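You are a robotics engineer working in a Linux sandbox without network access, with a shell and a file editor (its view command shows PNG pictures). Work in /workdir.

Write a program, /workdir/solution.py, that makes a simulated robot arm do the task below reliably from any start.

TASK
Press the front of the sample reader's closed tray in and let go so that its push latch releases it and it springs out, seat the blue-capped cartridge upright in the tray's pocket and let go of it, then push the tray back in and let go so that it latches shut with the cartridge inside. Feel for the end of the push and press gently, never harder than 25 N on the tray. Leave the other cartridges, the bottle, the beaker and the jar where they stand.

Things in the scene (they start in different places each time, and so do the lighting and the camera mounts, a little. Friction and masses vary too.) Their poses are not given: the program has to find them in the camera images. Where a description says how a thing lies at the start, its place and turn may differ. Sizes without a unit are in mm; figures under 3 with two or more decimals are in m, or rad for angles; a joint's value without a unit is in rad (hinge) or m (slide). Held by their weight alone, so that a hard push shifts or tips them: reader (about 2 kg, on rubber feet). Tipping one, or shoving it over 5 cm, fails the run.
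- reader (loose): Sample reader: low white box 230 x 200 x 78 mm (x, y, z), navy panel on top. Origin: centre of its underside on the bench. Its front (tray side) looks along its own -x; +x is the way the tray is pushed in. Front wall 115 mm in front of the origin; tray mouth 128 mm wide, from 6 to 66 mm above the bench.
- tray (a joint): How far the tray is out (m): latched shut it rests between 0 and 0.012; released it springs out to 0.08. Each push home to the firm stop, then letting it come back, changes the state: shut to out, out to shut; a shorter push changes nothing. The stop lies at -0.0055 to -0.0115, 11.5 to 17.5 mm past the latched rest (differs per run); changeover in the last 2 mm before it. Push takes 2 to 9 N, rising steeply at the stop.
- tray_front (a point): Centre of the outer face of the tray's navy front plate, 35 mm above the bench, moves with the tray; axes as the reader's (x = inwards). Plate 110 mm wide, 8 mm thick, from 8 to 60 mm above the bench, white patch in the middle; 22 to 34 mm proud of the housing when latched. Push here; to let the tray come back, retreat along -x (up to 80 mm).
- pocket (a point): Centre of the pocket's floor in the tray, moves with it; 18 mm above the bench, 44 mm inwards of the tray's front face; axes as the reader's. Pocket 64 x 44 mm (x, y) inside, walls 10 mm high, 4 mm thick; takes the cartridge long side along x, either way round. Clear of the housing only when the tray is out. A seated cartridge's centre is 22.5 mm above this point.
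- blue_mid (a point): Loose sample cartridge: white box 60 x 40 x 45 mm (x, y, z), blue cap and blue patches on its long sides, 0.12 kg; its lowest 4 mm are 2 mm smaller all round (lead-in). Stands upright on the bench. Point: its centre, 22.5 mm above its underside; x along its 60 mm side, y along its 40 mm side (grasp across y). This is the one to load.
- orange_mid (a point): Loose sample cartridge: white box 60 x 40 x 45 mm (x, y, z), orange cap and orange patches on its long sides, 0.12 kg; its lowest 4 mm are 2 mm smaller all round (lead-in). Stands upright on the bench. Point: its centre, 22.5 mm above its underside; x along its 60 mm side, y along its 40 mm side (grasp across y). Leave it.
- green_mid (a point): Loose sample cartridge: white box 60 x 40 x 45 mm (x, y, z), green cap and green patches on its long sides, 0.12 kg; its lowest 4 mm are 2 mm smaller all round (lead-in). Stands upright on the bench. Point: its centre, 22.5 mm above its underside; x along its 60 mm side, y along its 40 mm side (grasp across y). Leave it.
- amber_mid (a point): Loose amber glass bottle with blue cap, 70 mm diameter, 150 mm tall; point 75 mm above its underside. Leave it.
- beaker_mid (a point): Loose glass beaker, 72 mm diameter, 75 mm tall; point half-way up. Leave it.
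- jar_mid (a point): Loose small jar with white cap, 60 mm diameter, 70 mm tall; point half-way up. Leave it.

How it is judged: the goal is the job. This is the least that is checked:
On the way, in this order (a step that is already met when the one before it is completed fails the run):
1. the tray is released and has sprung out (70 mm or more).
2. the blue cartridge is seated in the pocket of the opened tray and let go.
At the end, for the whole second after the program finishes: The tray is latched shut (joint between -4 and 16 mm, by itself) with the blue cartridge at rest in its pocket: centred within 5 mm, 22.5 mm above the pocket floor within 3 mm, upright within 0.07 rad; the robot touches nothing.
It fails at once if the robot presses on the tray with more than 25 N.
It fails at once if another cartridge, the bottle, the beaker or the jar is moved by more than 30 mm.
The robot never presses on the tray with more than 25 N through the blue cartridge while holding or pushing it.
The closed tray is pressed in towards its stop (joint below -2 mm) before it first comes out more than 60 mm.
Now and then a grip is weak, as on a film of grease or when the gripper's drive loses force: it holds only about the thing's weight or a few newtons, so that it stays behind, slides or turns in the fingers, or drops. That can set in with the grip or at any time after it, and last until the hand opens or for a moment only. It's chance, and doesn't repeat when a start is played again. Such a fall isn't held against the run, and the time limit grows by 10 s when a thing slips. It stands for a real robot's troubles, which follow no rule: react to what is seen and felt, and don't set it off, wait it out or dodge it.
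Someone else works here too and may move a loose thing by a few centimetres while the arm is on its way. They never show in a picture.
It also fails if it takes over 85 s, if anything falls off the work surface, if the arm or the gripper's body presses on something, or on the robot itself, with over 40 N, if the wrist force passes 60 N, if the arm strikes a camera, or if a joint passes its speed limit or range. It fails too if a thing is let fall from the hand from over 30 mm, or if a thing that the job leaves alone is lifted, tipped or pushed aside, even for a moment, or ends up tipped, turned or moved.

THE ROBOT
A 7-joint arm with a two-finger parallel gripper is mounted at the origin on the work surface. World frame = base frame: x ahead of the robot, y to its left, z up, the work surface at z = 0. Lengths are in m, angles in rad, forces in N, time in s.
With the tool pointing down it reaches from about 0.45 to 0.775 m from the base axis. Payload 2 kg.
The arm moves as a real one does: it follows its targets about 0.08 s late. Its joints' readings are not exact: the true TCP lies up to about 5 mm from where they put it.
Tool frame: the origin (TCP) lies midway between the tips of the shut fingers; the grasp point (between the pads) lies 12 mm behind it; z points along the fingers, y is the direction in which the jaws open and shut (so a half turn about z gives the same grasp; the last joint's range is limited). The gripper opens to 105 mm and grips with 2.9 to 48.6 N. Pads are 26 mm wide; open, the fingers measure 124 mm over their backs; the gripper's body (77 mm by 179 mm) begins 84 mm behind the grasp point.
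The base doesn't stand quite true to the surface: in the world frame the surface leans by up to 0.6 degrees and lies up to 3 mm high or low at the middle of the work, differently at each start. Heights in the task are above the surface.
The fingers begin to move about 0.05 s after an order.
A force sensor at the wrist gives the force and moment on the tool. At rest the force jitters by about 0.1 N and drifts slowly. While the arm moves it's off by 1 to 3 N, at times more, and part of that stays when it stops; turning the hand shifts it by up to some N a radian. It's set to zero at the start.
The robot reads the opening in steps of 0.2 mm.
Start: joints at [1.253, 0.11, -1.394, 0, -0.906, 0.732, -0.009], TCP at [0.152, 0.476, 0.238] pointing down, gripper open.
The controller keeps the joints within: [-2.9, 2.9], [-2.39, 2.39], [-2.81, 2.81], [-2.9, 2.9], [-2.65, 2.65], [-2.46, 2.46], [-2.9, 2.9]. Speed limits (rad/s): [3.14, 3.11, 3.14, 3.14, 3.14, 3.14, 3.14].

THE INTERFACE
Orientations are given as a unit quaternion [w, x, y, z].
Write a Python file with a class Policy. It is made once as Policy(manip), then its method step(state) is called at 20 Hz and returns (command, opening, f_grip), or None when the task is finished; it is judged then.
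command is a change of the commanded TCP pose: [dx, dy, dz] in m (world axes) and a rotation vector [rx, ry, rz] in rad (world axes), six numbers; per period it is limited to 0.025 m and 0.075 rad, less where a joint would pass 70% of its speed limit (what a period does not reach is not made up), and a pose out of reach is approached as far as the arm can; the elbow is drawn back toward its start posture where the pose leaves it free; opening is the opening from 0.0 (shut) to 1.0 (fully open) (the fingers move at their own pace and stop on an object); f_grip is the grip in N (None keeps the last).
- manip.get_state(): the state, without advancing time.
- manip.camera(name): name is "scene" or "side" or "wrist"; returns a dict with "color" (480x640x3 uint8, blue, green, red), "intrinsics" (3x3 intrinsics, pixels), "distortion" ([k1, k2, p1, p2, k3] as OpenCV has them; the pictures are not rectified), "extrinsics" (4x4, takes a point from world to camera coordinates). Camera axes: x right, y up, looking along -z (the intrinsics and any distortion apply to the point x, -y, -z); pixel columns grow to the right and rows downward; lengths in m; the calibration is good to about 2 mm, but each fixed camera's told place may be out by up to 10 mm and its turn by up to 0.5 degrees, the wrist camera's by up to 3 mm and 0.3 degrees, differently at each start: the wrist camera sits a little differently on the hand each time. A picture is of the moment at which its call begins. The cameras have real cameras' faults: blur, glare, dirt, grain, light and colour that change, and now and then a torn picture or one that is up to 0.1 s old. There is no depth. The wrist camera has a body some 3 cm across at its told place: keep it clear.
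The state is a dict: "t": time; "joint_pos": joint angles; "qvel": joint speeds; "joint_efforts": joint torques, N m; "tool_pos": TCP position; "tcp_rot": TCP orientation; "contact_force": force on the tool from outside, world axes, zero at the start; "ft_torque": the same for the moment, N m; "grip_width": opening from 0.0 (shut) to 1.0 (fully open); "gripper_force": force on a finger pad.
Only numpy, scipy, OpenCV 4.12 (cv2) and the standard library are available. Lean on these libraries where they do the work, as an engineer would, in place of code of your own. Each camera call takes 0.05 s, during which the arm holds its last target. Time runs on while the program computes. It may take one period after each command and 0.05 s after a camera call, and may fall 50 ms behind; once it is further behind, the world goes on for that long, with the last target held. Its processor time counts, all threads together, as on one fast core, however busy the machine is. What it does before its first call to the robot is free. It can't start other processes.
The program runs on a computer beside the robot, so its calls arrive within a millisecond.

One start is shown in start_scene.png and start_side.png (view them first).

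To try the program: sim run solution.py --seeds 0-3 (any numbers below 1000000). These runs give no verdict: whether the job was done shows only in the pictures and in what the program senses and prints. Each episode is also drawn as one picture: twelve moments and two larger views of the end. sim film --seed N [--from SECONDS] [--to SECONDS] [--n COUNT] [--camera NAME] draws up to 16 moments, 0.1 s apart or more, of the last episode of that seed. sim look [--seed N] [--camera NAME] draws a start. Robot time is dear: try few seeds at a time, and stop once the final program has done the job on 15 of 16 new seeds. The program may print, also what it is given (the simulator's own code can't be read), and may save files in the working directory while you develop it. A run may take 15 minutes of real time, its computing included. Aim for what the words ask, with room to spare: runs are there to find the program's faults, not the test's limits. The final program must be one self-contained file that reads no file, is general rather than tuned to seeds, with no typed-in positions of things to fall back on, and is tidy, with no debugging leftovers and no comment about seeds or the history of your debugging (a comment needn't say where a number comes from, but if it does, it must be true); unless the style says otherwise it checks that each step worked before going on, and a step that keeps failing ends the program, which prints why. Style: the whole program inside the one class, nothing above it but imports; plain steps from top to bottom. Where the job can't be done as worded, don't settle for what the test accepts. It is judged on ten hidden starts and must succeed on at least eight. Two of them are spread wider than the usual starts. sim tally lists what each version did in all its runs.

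View /workdir/start_scene.png

View /workdir/start_side.png

```bash
cd /workdir; ls -la; sim --help; sim run --help; sim look --help; sim film --help; nproc; python3 -c "import cv2,scipy,numpy;print(cv2.__version__,scipy.__version__,numpy.__version__)"
```

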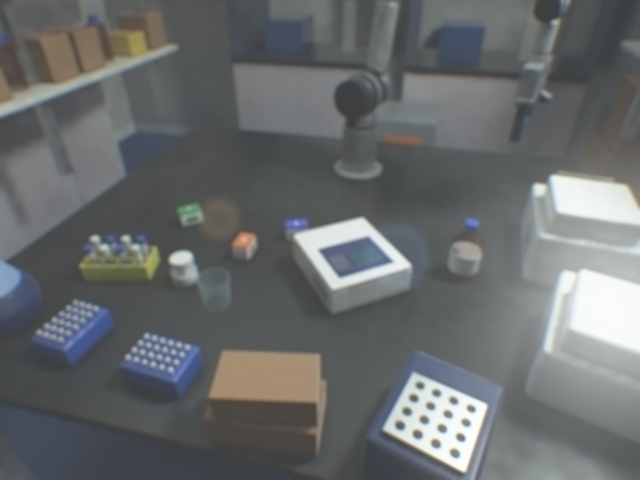

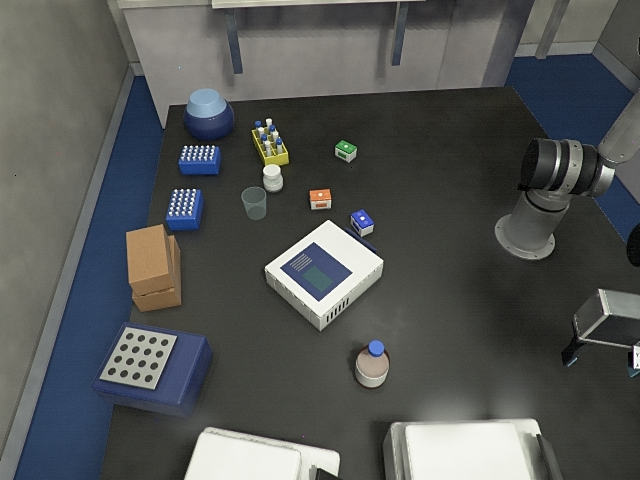

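```text
total 716
drwxr-xr-x  3 agent agent   4096 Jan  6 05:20 .
drwxr-xr-x 23 root  root    4096 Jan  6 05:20 ..
drwxr-xr-x  2 agent agent   4096 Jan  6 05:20 pics
-rw-r--r--  1 agent agent 294774 Jan  1  1970 start_scene.png
-rw-r--r--  1 agent agent 425693 Jan  1  1970 start_side.png
usage: sim [-h] {run,look,film,tally} ...

positional arguments:
  {run,look,film,tally}

options:
  -h, --help            show this help message and exit
usage: sim run [-h] [--seeds SEEDS] [--film] program

positional arguments:
  program

options:
  -h, --help     show this help message and exit
  --seeds SEEDS
  --film
usage: sim look [-h] [--seed SEED] [--camera CAMERA]

options:
  -h, --help       show this help message and exit
  --seed SEED
  --camera CAMERA
usage: sim film [-h] [--seed SEED] [--from START] [--to STOP] [--n N]
                [--camera CAMERA]

options:
  -h, --help       show this help message and exit
  --seed SEED
  --from START
  --to STOP
  --n N
  --camera CAMERA
4
4.12.0 1.16.1 2.3.5
```

```bash
cd /workdir; for s in 1 2 3 4 5 6; do sim look --seed $s --camera side; done; sim look --seed 1 --camera wrist; sim look --seed 1; ls pics
```

```text
picture: /workdir/pics/look_1.png
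picture: /workdir/pics/look_2.png
picture: /workdir/pics/look_3.png
picture: /workdir/pics/look_4.png
picture: /workdir/pics/look_5.png
picture: /workdir/pics/look_6.png
picture: /workdir/pics/look_7.png
picture: /workdir/pics/look_8.png
look_1.png
look_2.png
look_3.png
look_4.png
look_5.png
look_6.png
look_7.png
look_8.png
```

```bash
cd /workdir; python3 -c "
import cv2,numpy as np
im=[cv2.imread(f'pics/look_{i}.png') for i in range(1,9)]
print([i.shape for i in im])
cv2.imwrite('m.png',np.vstack([np.hstack(im[0:3]),np.hstack(im[3:6]),np.hstack(im[6:8]+[im[0]*0])]))"
```

View /workdir/m.png

```text
[(480, 640, 3), (480, 640, 3), (480, 640, 3), (480, 640, 3), (480, 640, 3), (480, 640, 3), (480, 640, 3), (480, 640, 3)]
```

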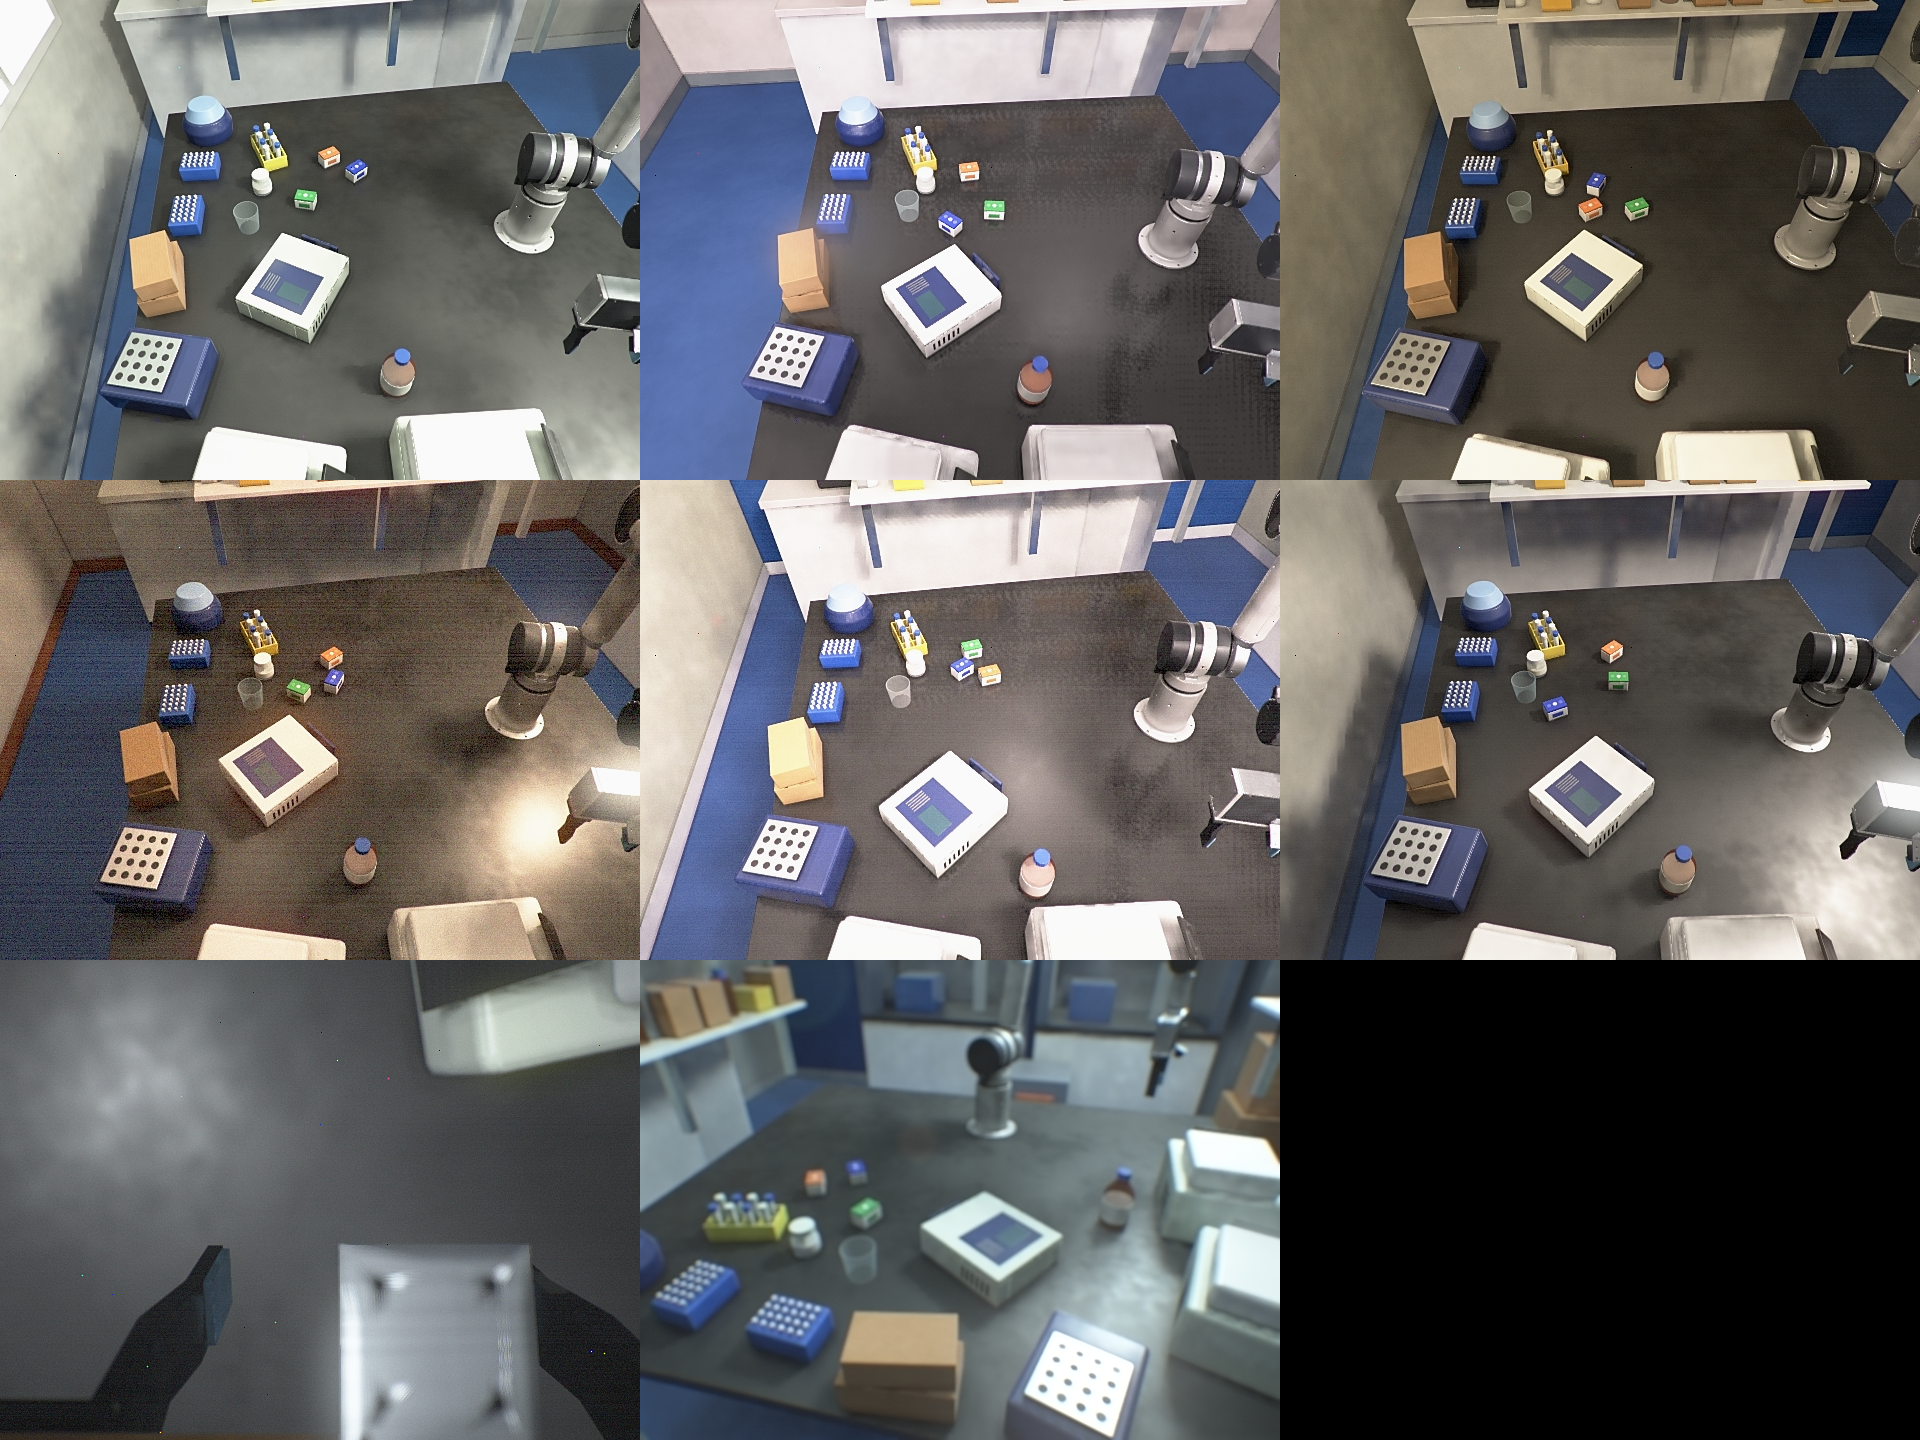

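```bash
cd /workdir; mkdir -p d; cat > probe0.py <<'E'
import numpy as np, pickle
np.set_printoptions(precision=4,suppress=True)
class Policy:
    def __init__(s,m):
        s.m=m; st=m.get_state(); print(st)
        D={n:m.camera(n) for n in ['scene','side','wrist']}
        for n,c in D.items():
            print(n,c['intrinsics'],c['distortion'],np.linalg.inv(c['extrinsics']),sep='\n')
        pickle.dump((st,D),open('d/p0.pkl','wb'))
    def step(s,st): return None
E
sim run probe0.py --seeds 1
```

```text
seed 1: ran (1.45 s)
  peaks (forces smoothed over 0.04 s; joint_speed as a share of its limit): {'wrist_N': 0.02, 'joint_speed': 0.0}
  printed:
    {'t': 0.0, 'joint_pos': array([ 1.2531,  0.1107, -1.3946,  0.0001, -0.9061,  0.7317, -0.0089]), 'qvel': array([-0.0027, -0.0001,  0.0036,  0.0029,  0.0017,  0.0025,  0.0013]), 'joint_efforts': array([ -0.1823, -30.4171,  20.5355,  -0.5763,   1.4708,  -0.0068,
             0.0042]), 'tool_pos': array([0.1518, 0.4761, 0.2379]), 'tcp_rot': array([-0.0006, -0.59  ,  0.8074, -0.0004]), 'contact_force': array([0., 0., 0.]), 'ft_torque': array([ 0.0043, -0.0098,  0.0029]), 'gripper_force': 0.0, 'grip_width': 1.0008556759840275}
    scene
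    [[436.0267   0.     319.5   ]
     [  0.     436.0267 239.5   ]
     [  0.       0.       1.    ]]
    [-0.05  0.06  0.    0.    0.  ]
    [[-0.2245 -0.5379  0.8126  1.4221]
     [ 0.9744 -0.132   0.1818  0.2025]
     [ 0.0094  0.8326  0.5538  0.6401]
     [ 0.      0.      0.      1.    ]]
    side
    [[431.4      0.     329.1467]
     [  0.     430.9333 240.1   ]
     [  0.       0.       1.    ]]
    [-0.0546  0.0641  0.0003 -0.     -0.0207]
    [[-0.9887 -0.1179  0.0929  0.6836]
     [ 0.15   -0.758   0.6347  0.7348]
     [-0.0044  0.6415  0.7671  0.9566]
     [ 0.      0.      0.      1.    ]]
    wrist
    [[462.7    0.   318.3 ]
     [  0.   462.66 241.79]
     [  0.     0.     1.  ]]
    [ 0.009  -0.0568  0.0005 -0.0011  0.0379]
    [[ 0.9528  0.2934  0.0788  0.1585]
     [-0.3037  0.9192  0.2506  0.5552]
     [ 0.0011 -0.2627  0.9649  0.4171]
     [ 0.      0.      0.      1.    ]]
1 run
```

```bash
cd /workdir; python3 -c "
import cv2,numpy as np
a=cv2.imread('start_side.png')[130:340,230:430];b=cv2.imread('start_scene.png')[170:380,220:420]
cv2.imwrite('m.png',cv2.resize(np.hstack([a,b]),None,fx=4,fy=4,interpolation=cv2.INTER_CUBIC))"
cat > probe1.py <<'E'
import numpy as np, pickle, cv2, time
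from scipy.spatial.transform import Rotation as R
np.set_printoptions(precision=4,suppress=True)
class Policy:
    def __init__(s,m):
        s.m=m; s.g=s.run(); st=m.get_state(); s.p=st['tool_pos'].copy(); s.R=R.from_quat(st['tcp_rot'],scalar_first=True); s.o=1.0; s.D=[]
    def step(s,st):
        s.st=st
        return next(s.g,None)
    def go(s,p,yaw):
        Rt=R.from_euler('z',yaw)*R.from_euler('y',np.pi)
        p0=s.p.copy();R0=s.R; rv=(Rt*R0.inv()).as_rotvec()
        n=int(max(np.linalg.norm(p-p0)/0.012,np.linalg.norm(rv)/0.04,5))
        for i in range(1,n+1):
            u=i/n;u=u*u*(3-2*u); q=p0+(p-p0)*u; Rn=R.from_rotvec(rv*u)*R0
            c=np.r_[q-s.p,(Rn*s.R.inv()).as_rotvec()]; s.p=q;s.R=Rn
            yield c,s.o,20
        for i in range(10): yield np.zeros(6),s.o,20
        print(s.st['t'],s.p,s.st['tool_pos'],s.st['joint_pos'],s.st['contact_force'])
    def snap(s,ns):
        for n in ns: s.D.append((n,s.m.get_state(),s.m.camera(n)))
    def run(s):
        s.snap(['side','scene','wrist'])
        yield from s.go(np.array([.45,.25,.30]),0.6)
        for p,y,o in [((.56,0,.25),.8,1),((.55,-.03,.15),.8,0),((.55,-.22,.2),0,1),((.55,-.22,.12),0,.4)]:
            s.o=o
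            yield from s.go(np.array(p),y); s.snap(['wrist','side'])
        pickle.dump(s.D,open('d/p1_%d.pkl'%time.time(),'wb'))
E
sim run probe1.py --seeds 1-2; ls d
```

View /workdir/m.png

```text
seed 1: ran (8.7 s)
  peaks (forces smoothed over 0.04 s; joint_speed as a share of its limit): {'wrist_N': 2.82, 'joint_speed': 0.29}
  printed:
    2.2 [0.45 0.25 0.3 ] [0.4502 0.2499 0.3008] [ 0.498   0.144  -1.2189  0.0001 -0.9244  0.8526 -0.1012] [-0.5567 -0.0229 -0.1921]
    3.85 [0.56 0.   0.25] [ 0.5598 -0.0003  0.2499] [-0.0085  0.2662 -1.1986  0.0001 -0.8608  0.8166 -0.8082] [-0.034   0.4692 -0.1156]
    4.85 [ 0.55 -0.03  0.15] [ 0.5518 -0.0291  0.1529] [-0.0616  0.2795 -1.4017  0.0011 -0.8065  0.6482 -0.863 ] [0.0722 0.0912 0.4433]
    6.4 [ 0.55 -0.22  0.2 ] [ 0.5494 -0.2208  0.1997] [-0.3906  0.3645 -1.1936  0.0013 -0.8087  0.7746 -0.388 ] [-1.1362  0.3339 -0.0425]
    7.3 [ 0.55 -0.22  0.12] [ 0.5511 -0.2197  0.1209] [-0.3877  0.4096 -1.3154  0.0013 -0.7577  0.6567 -0.3879] [-0.843  -0.1079 -0.0695]
seed 2: ran (8.7 s)
  peaks (forces smoothed over 0.04 s; joint_speed as a share of its limit): {'wrist_N': 2.83, 'joint_speed': 0.29}; upsets: ['blue was moved 19 mm at 4.4 s']
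  printed:
    2.2 [0.45 0.25 0.3 ] [0.4501 0.2498 0.3007] [ 0.498   0.144  -1.2191  0.0001 -0.9244  0.8526 -0.1012] [-0.2845 -0.3225 -0.1369]
    3.85 [0.56 0.   0.25] [ 0.5599 -0.0003  0.2499] [-0.0085  0.2662 -1.1986  0.0001 -0.8607  0.8166 -0.8082] [ 0.0015 -0.2377  0.2519]
    4.85 [ 0.55 -0.03  0.15] [ 0.5519 -0.0292  0.1529] [-0.0616  0.2796 -1.4017  0.001  -0.8065  0.6482 -0.863 ] [0.1788 0.0045 0.302 ]
    6.4 [ 0.55 -0.22  0.2 ] [ 0.5494 -0.2208  0.1997] [-0.3906  0.3645 -1.1936  0.0013 -0.8087  0.7746 -0.388 ] [-0.1604 -0.4765 -0.1837]
    7.3 [ 0.55 -0.22  0.12] [ 0.5511 -0.2196  0.1209] [-0.3876  0.4096 -1.3154  0.0013 -0.7576  0.6567 -0.3879] [-0.52   -0.2882  0.2008]
seed 1 drawn, picture: /workdir/pics/film_3_1.png
seed 2 drawn, picture: /workdir/pics/film_3_2.png
2 run
p0.pkl
p1_1799212948.pkl
p1_1799212949.pkl
```

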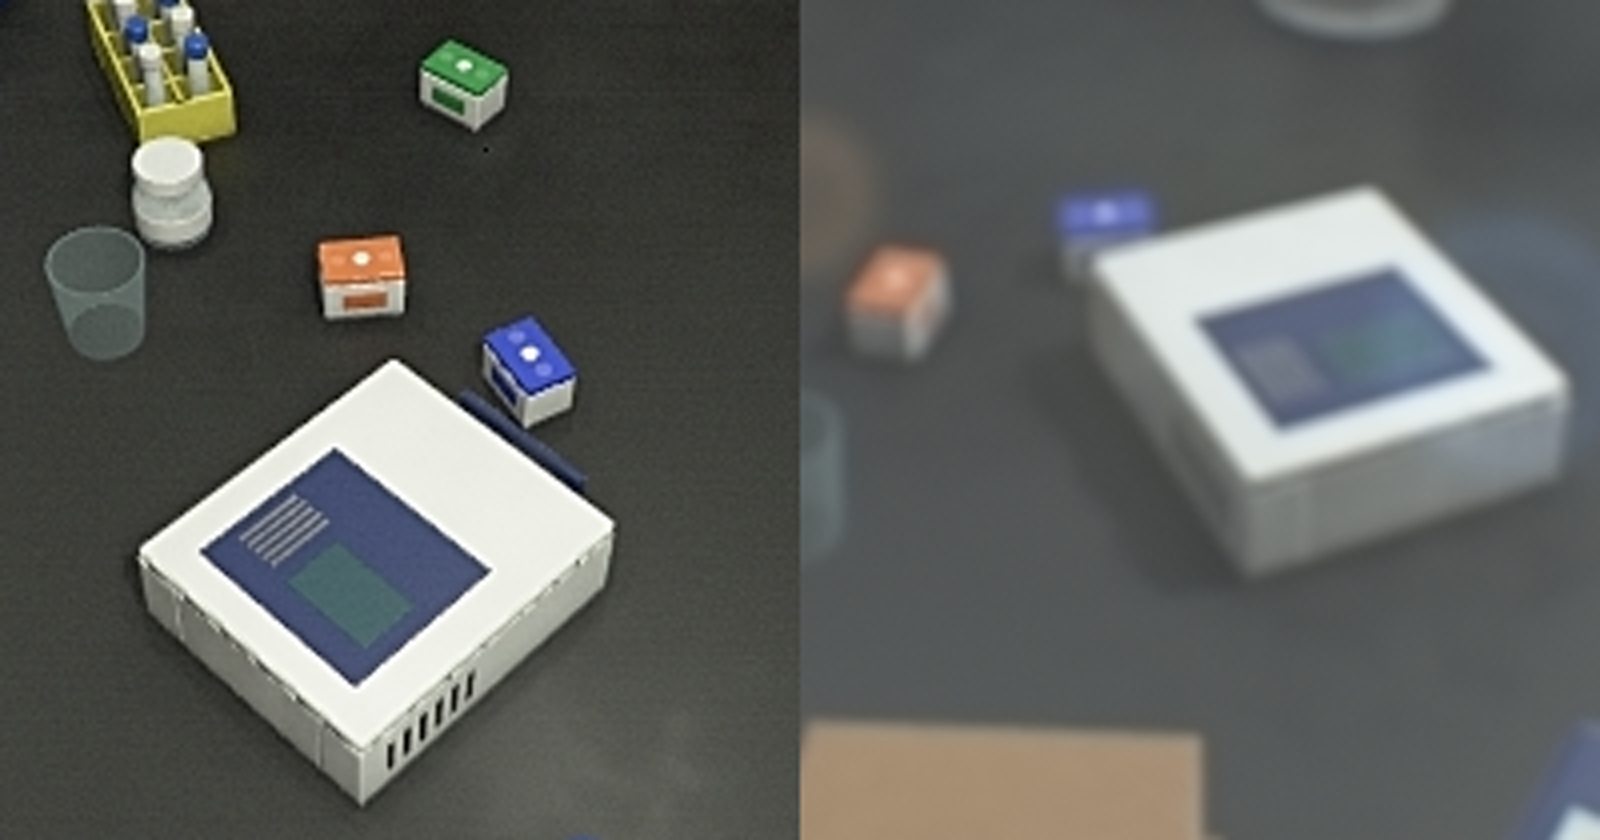

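```bash
cd /workdir; python3 -c "
import cv2,numpy as np,pickle,glob
rows=[]
for f in sorted(glob.glob('d/p1_*')):
    D=pickle.load(open(f,'rb')); w=[c['color'] for n,s,c in D if n=='wrist'][1:]
    rows.append(np.vstack(w))
cv2.imwrite('m.png',np.hstack(rows))"
```

View /workdir/m.png

View /workdir/pics/film_3_2.png

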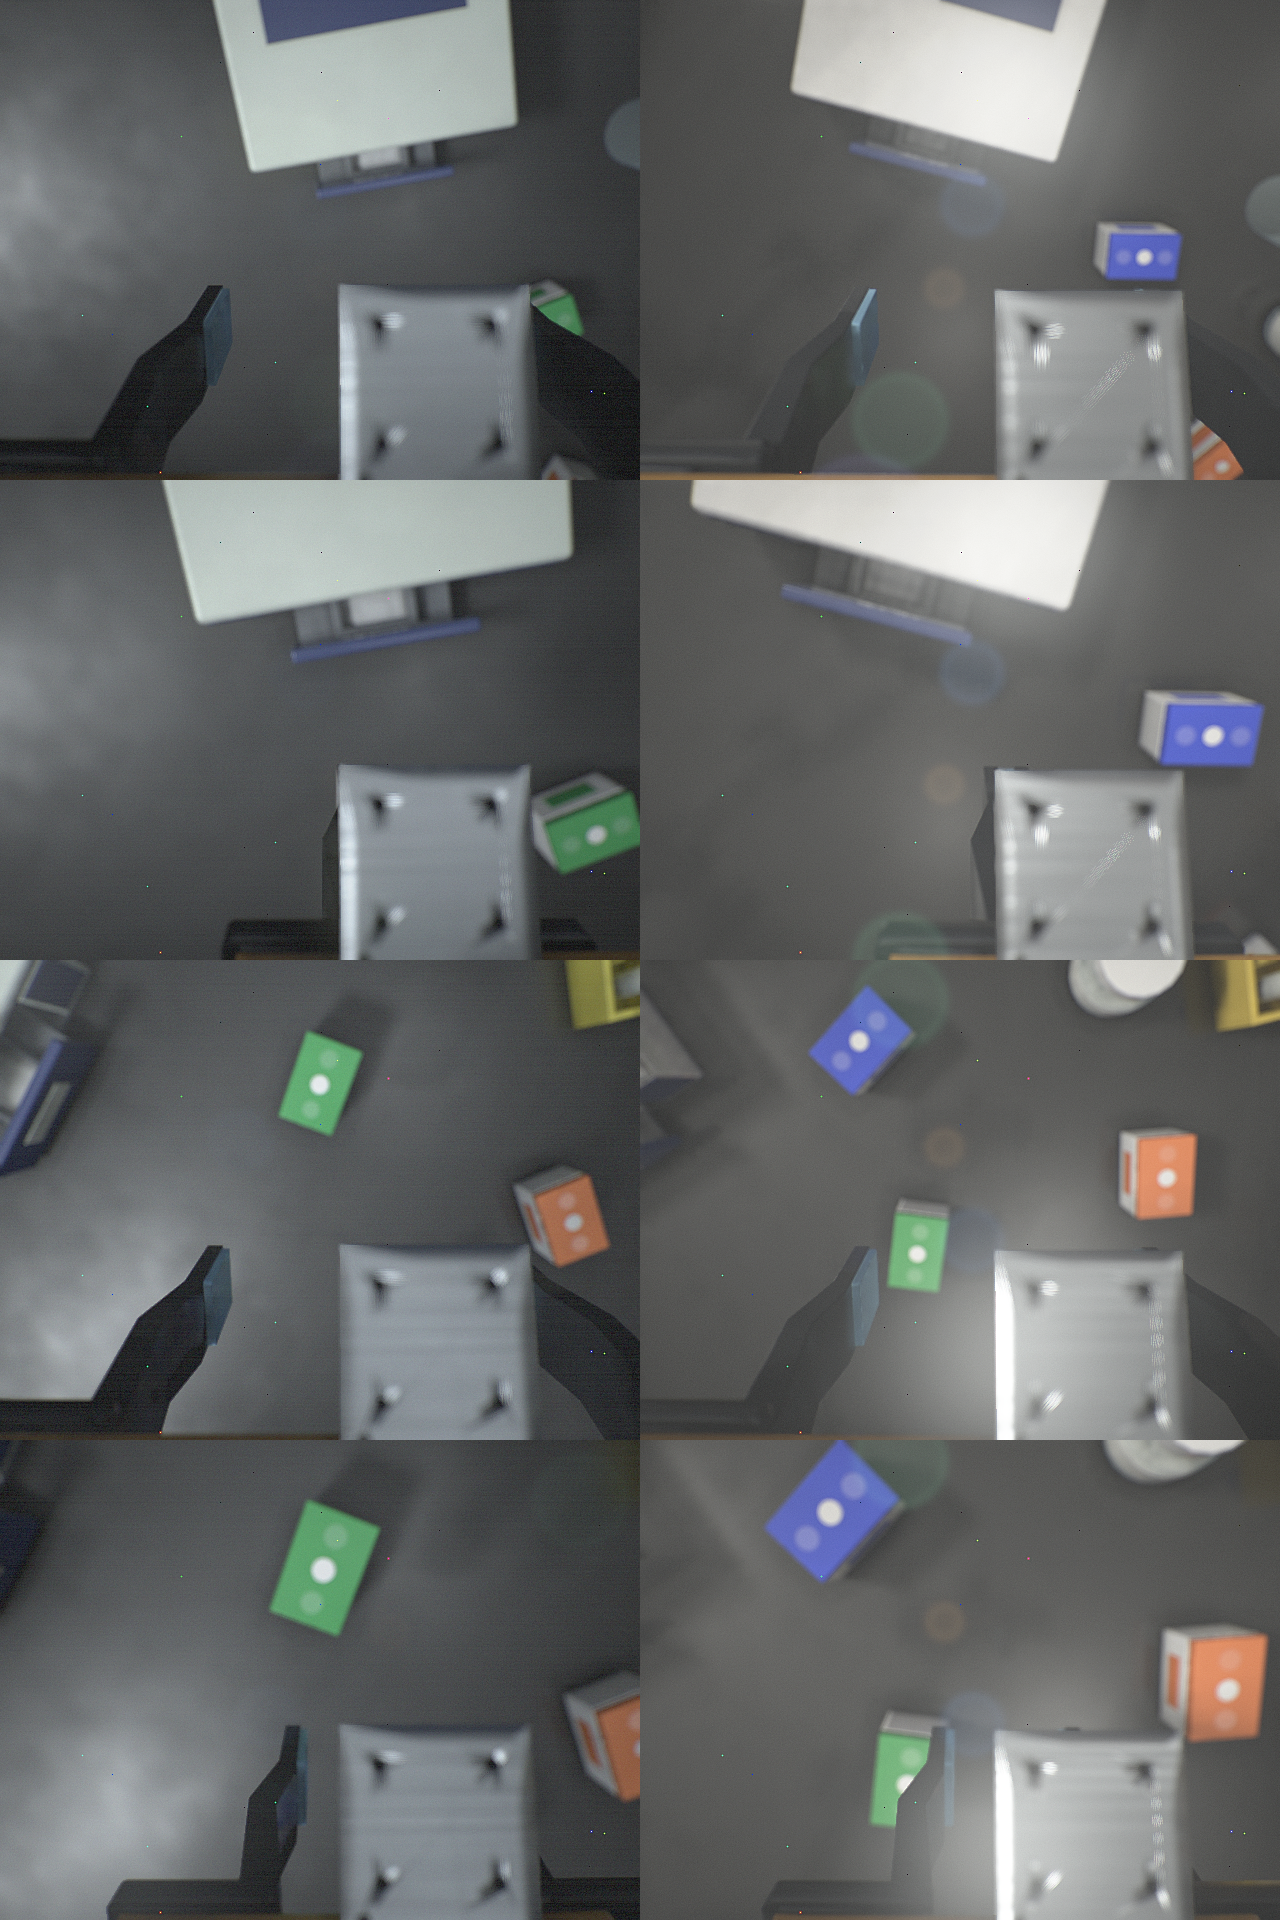

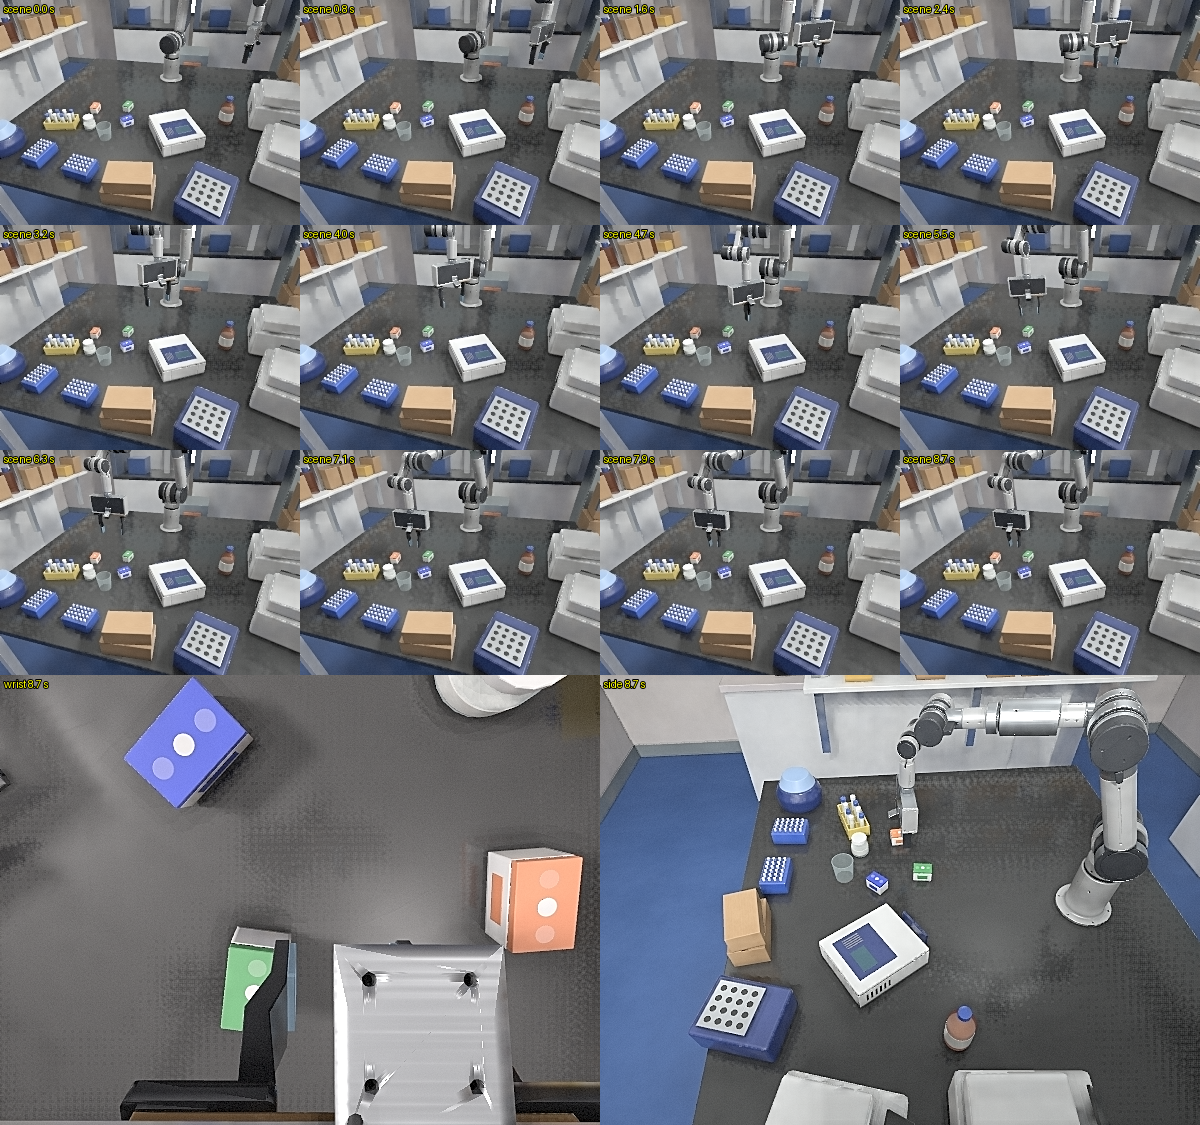

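```bash
cd /workdir; mkdir -p L; time (for s in 0 $(seq 7 53); do f=$(sim look --seed $s --camera side | awk '{print $2}'); mv $f L/side_$s.png; done); for s in 1 2 3 4 5 6; do cp pics/look_$s.png L/side_$s.png; done; python3 -c "
import cv2,numpy as np
im=[]
for i in range(54):
    a=cv2.imread(f'L/side_{i}.png')[110:370,200:430].copy(); cv2.putText(a,str(i),(5,20),0,.6,(0,255,255),2); im.append(a)
cv2.imwrite('m.png',np.vstack([np.hstack(im[i:i+9]) for i in range(0,54,9)]))"
```

View /workdir/m.png

```text

real	2m21.729s
user	0m1.390s
sys	0m0.384s
```

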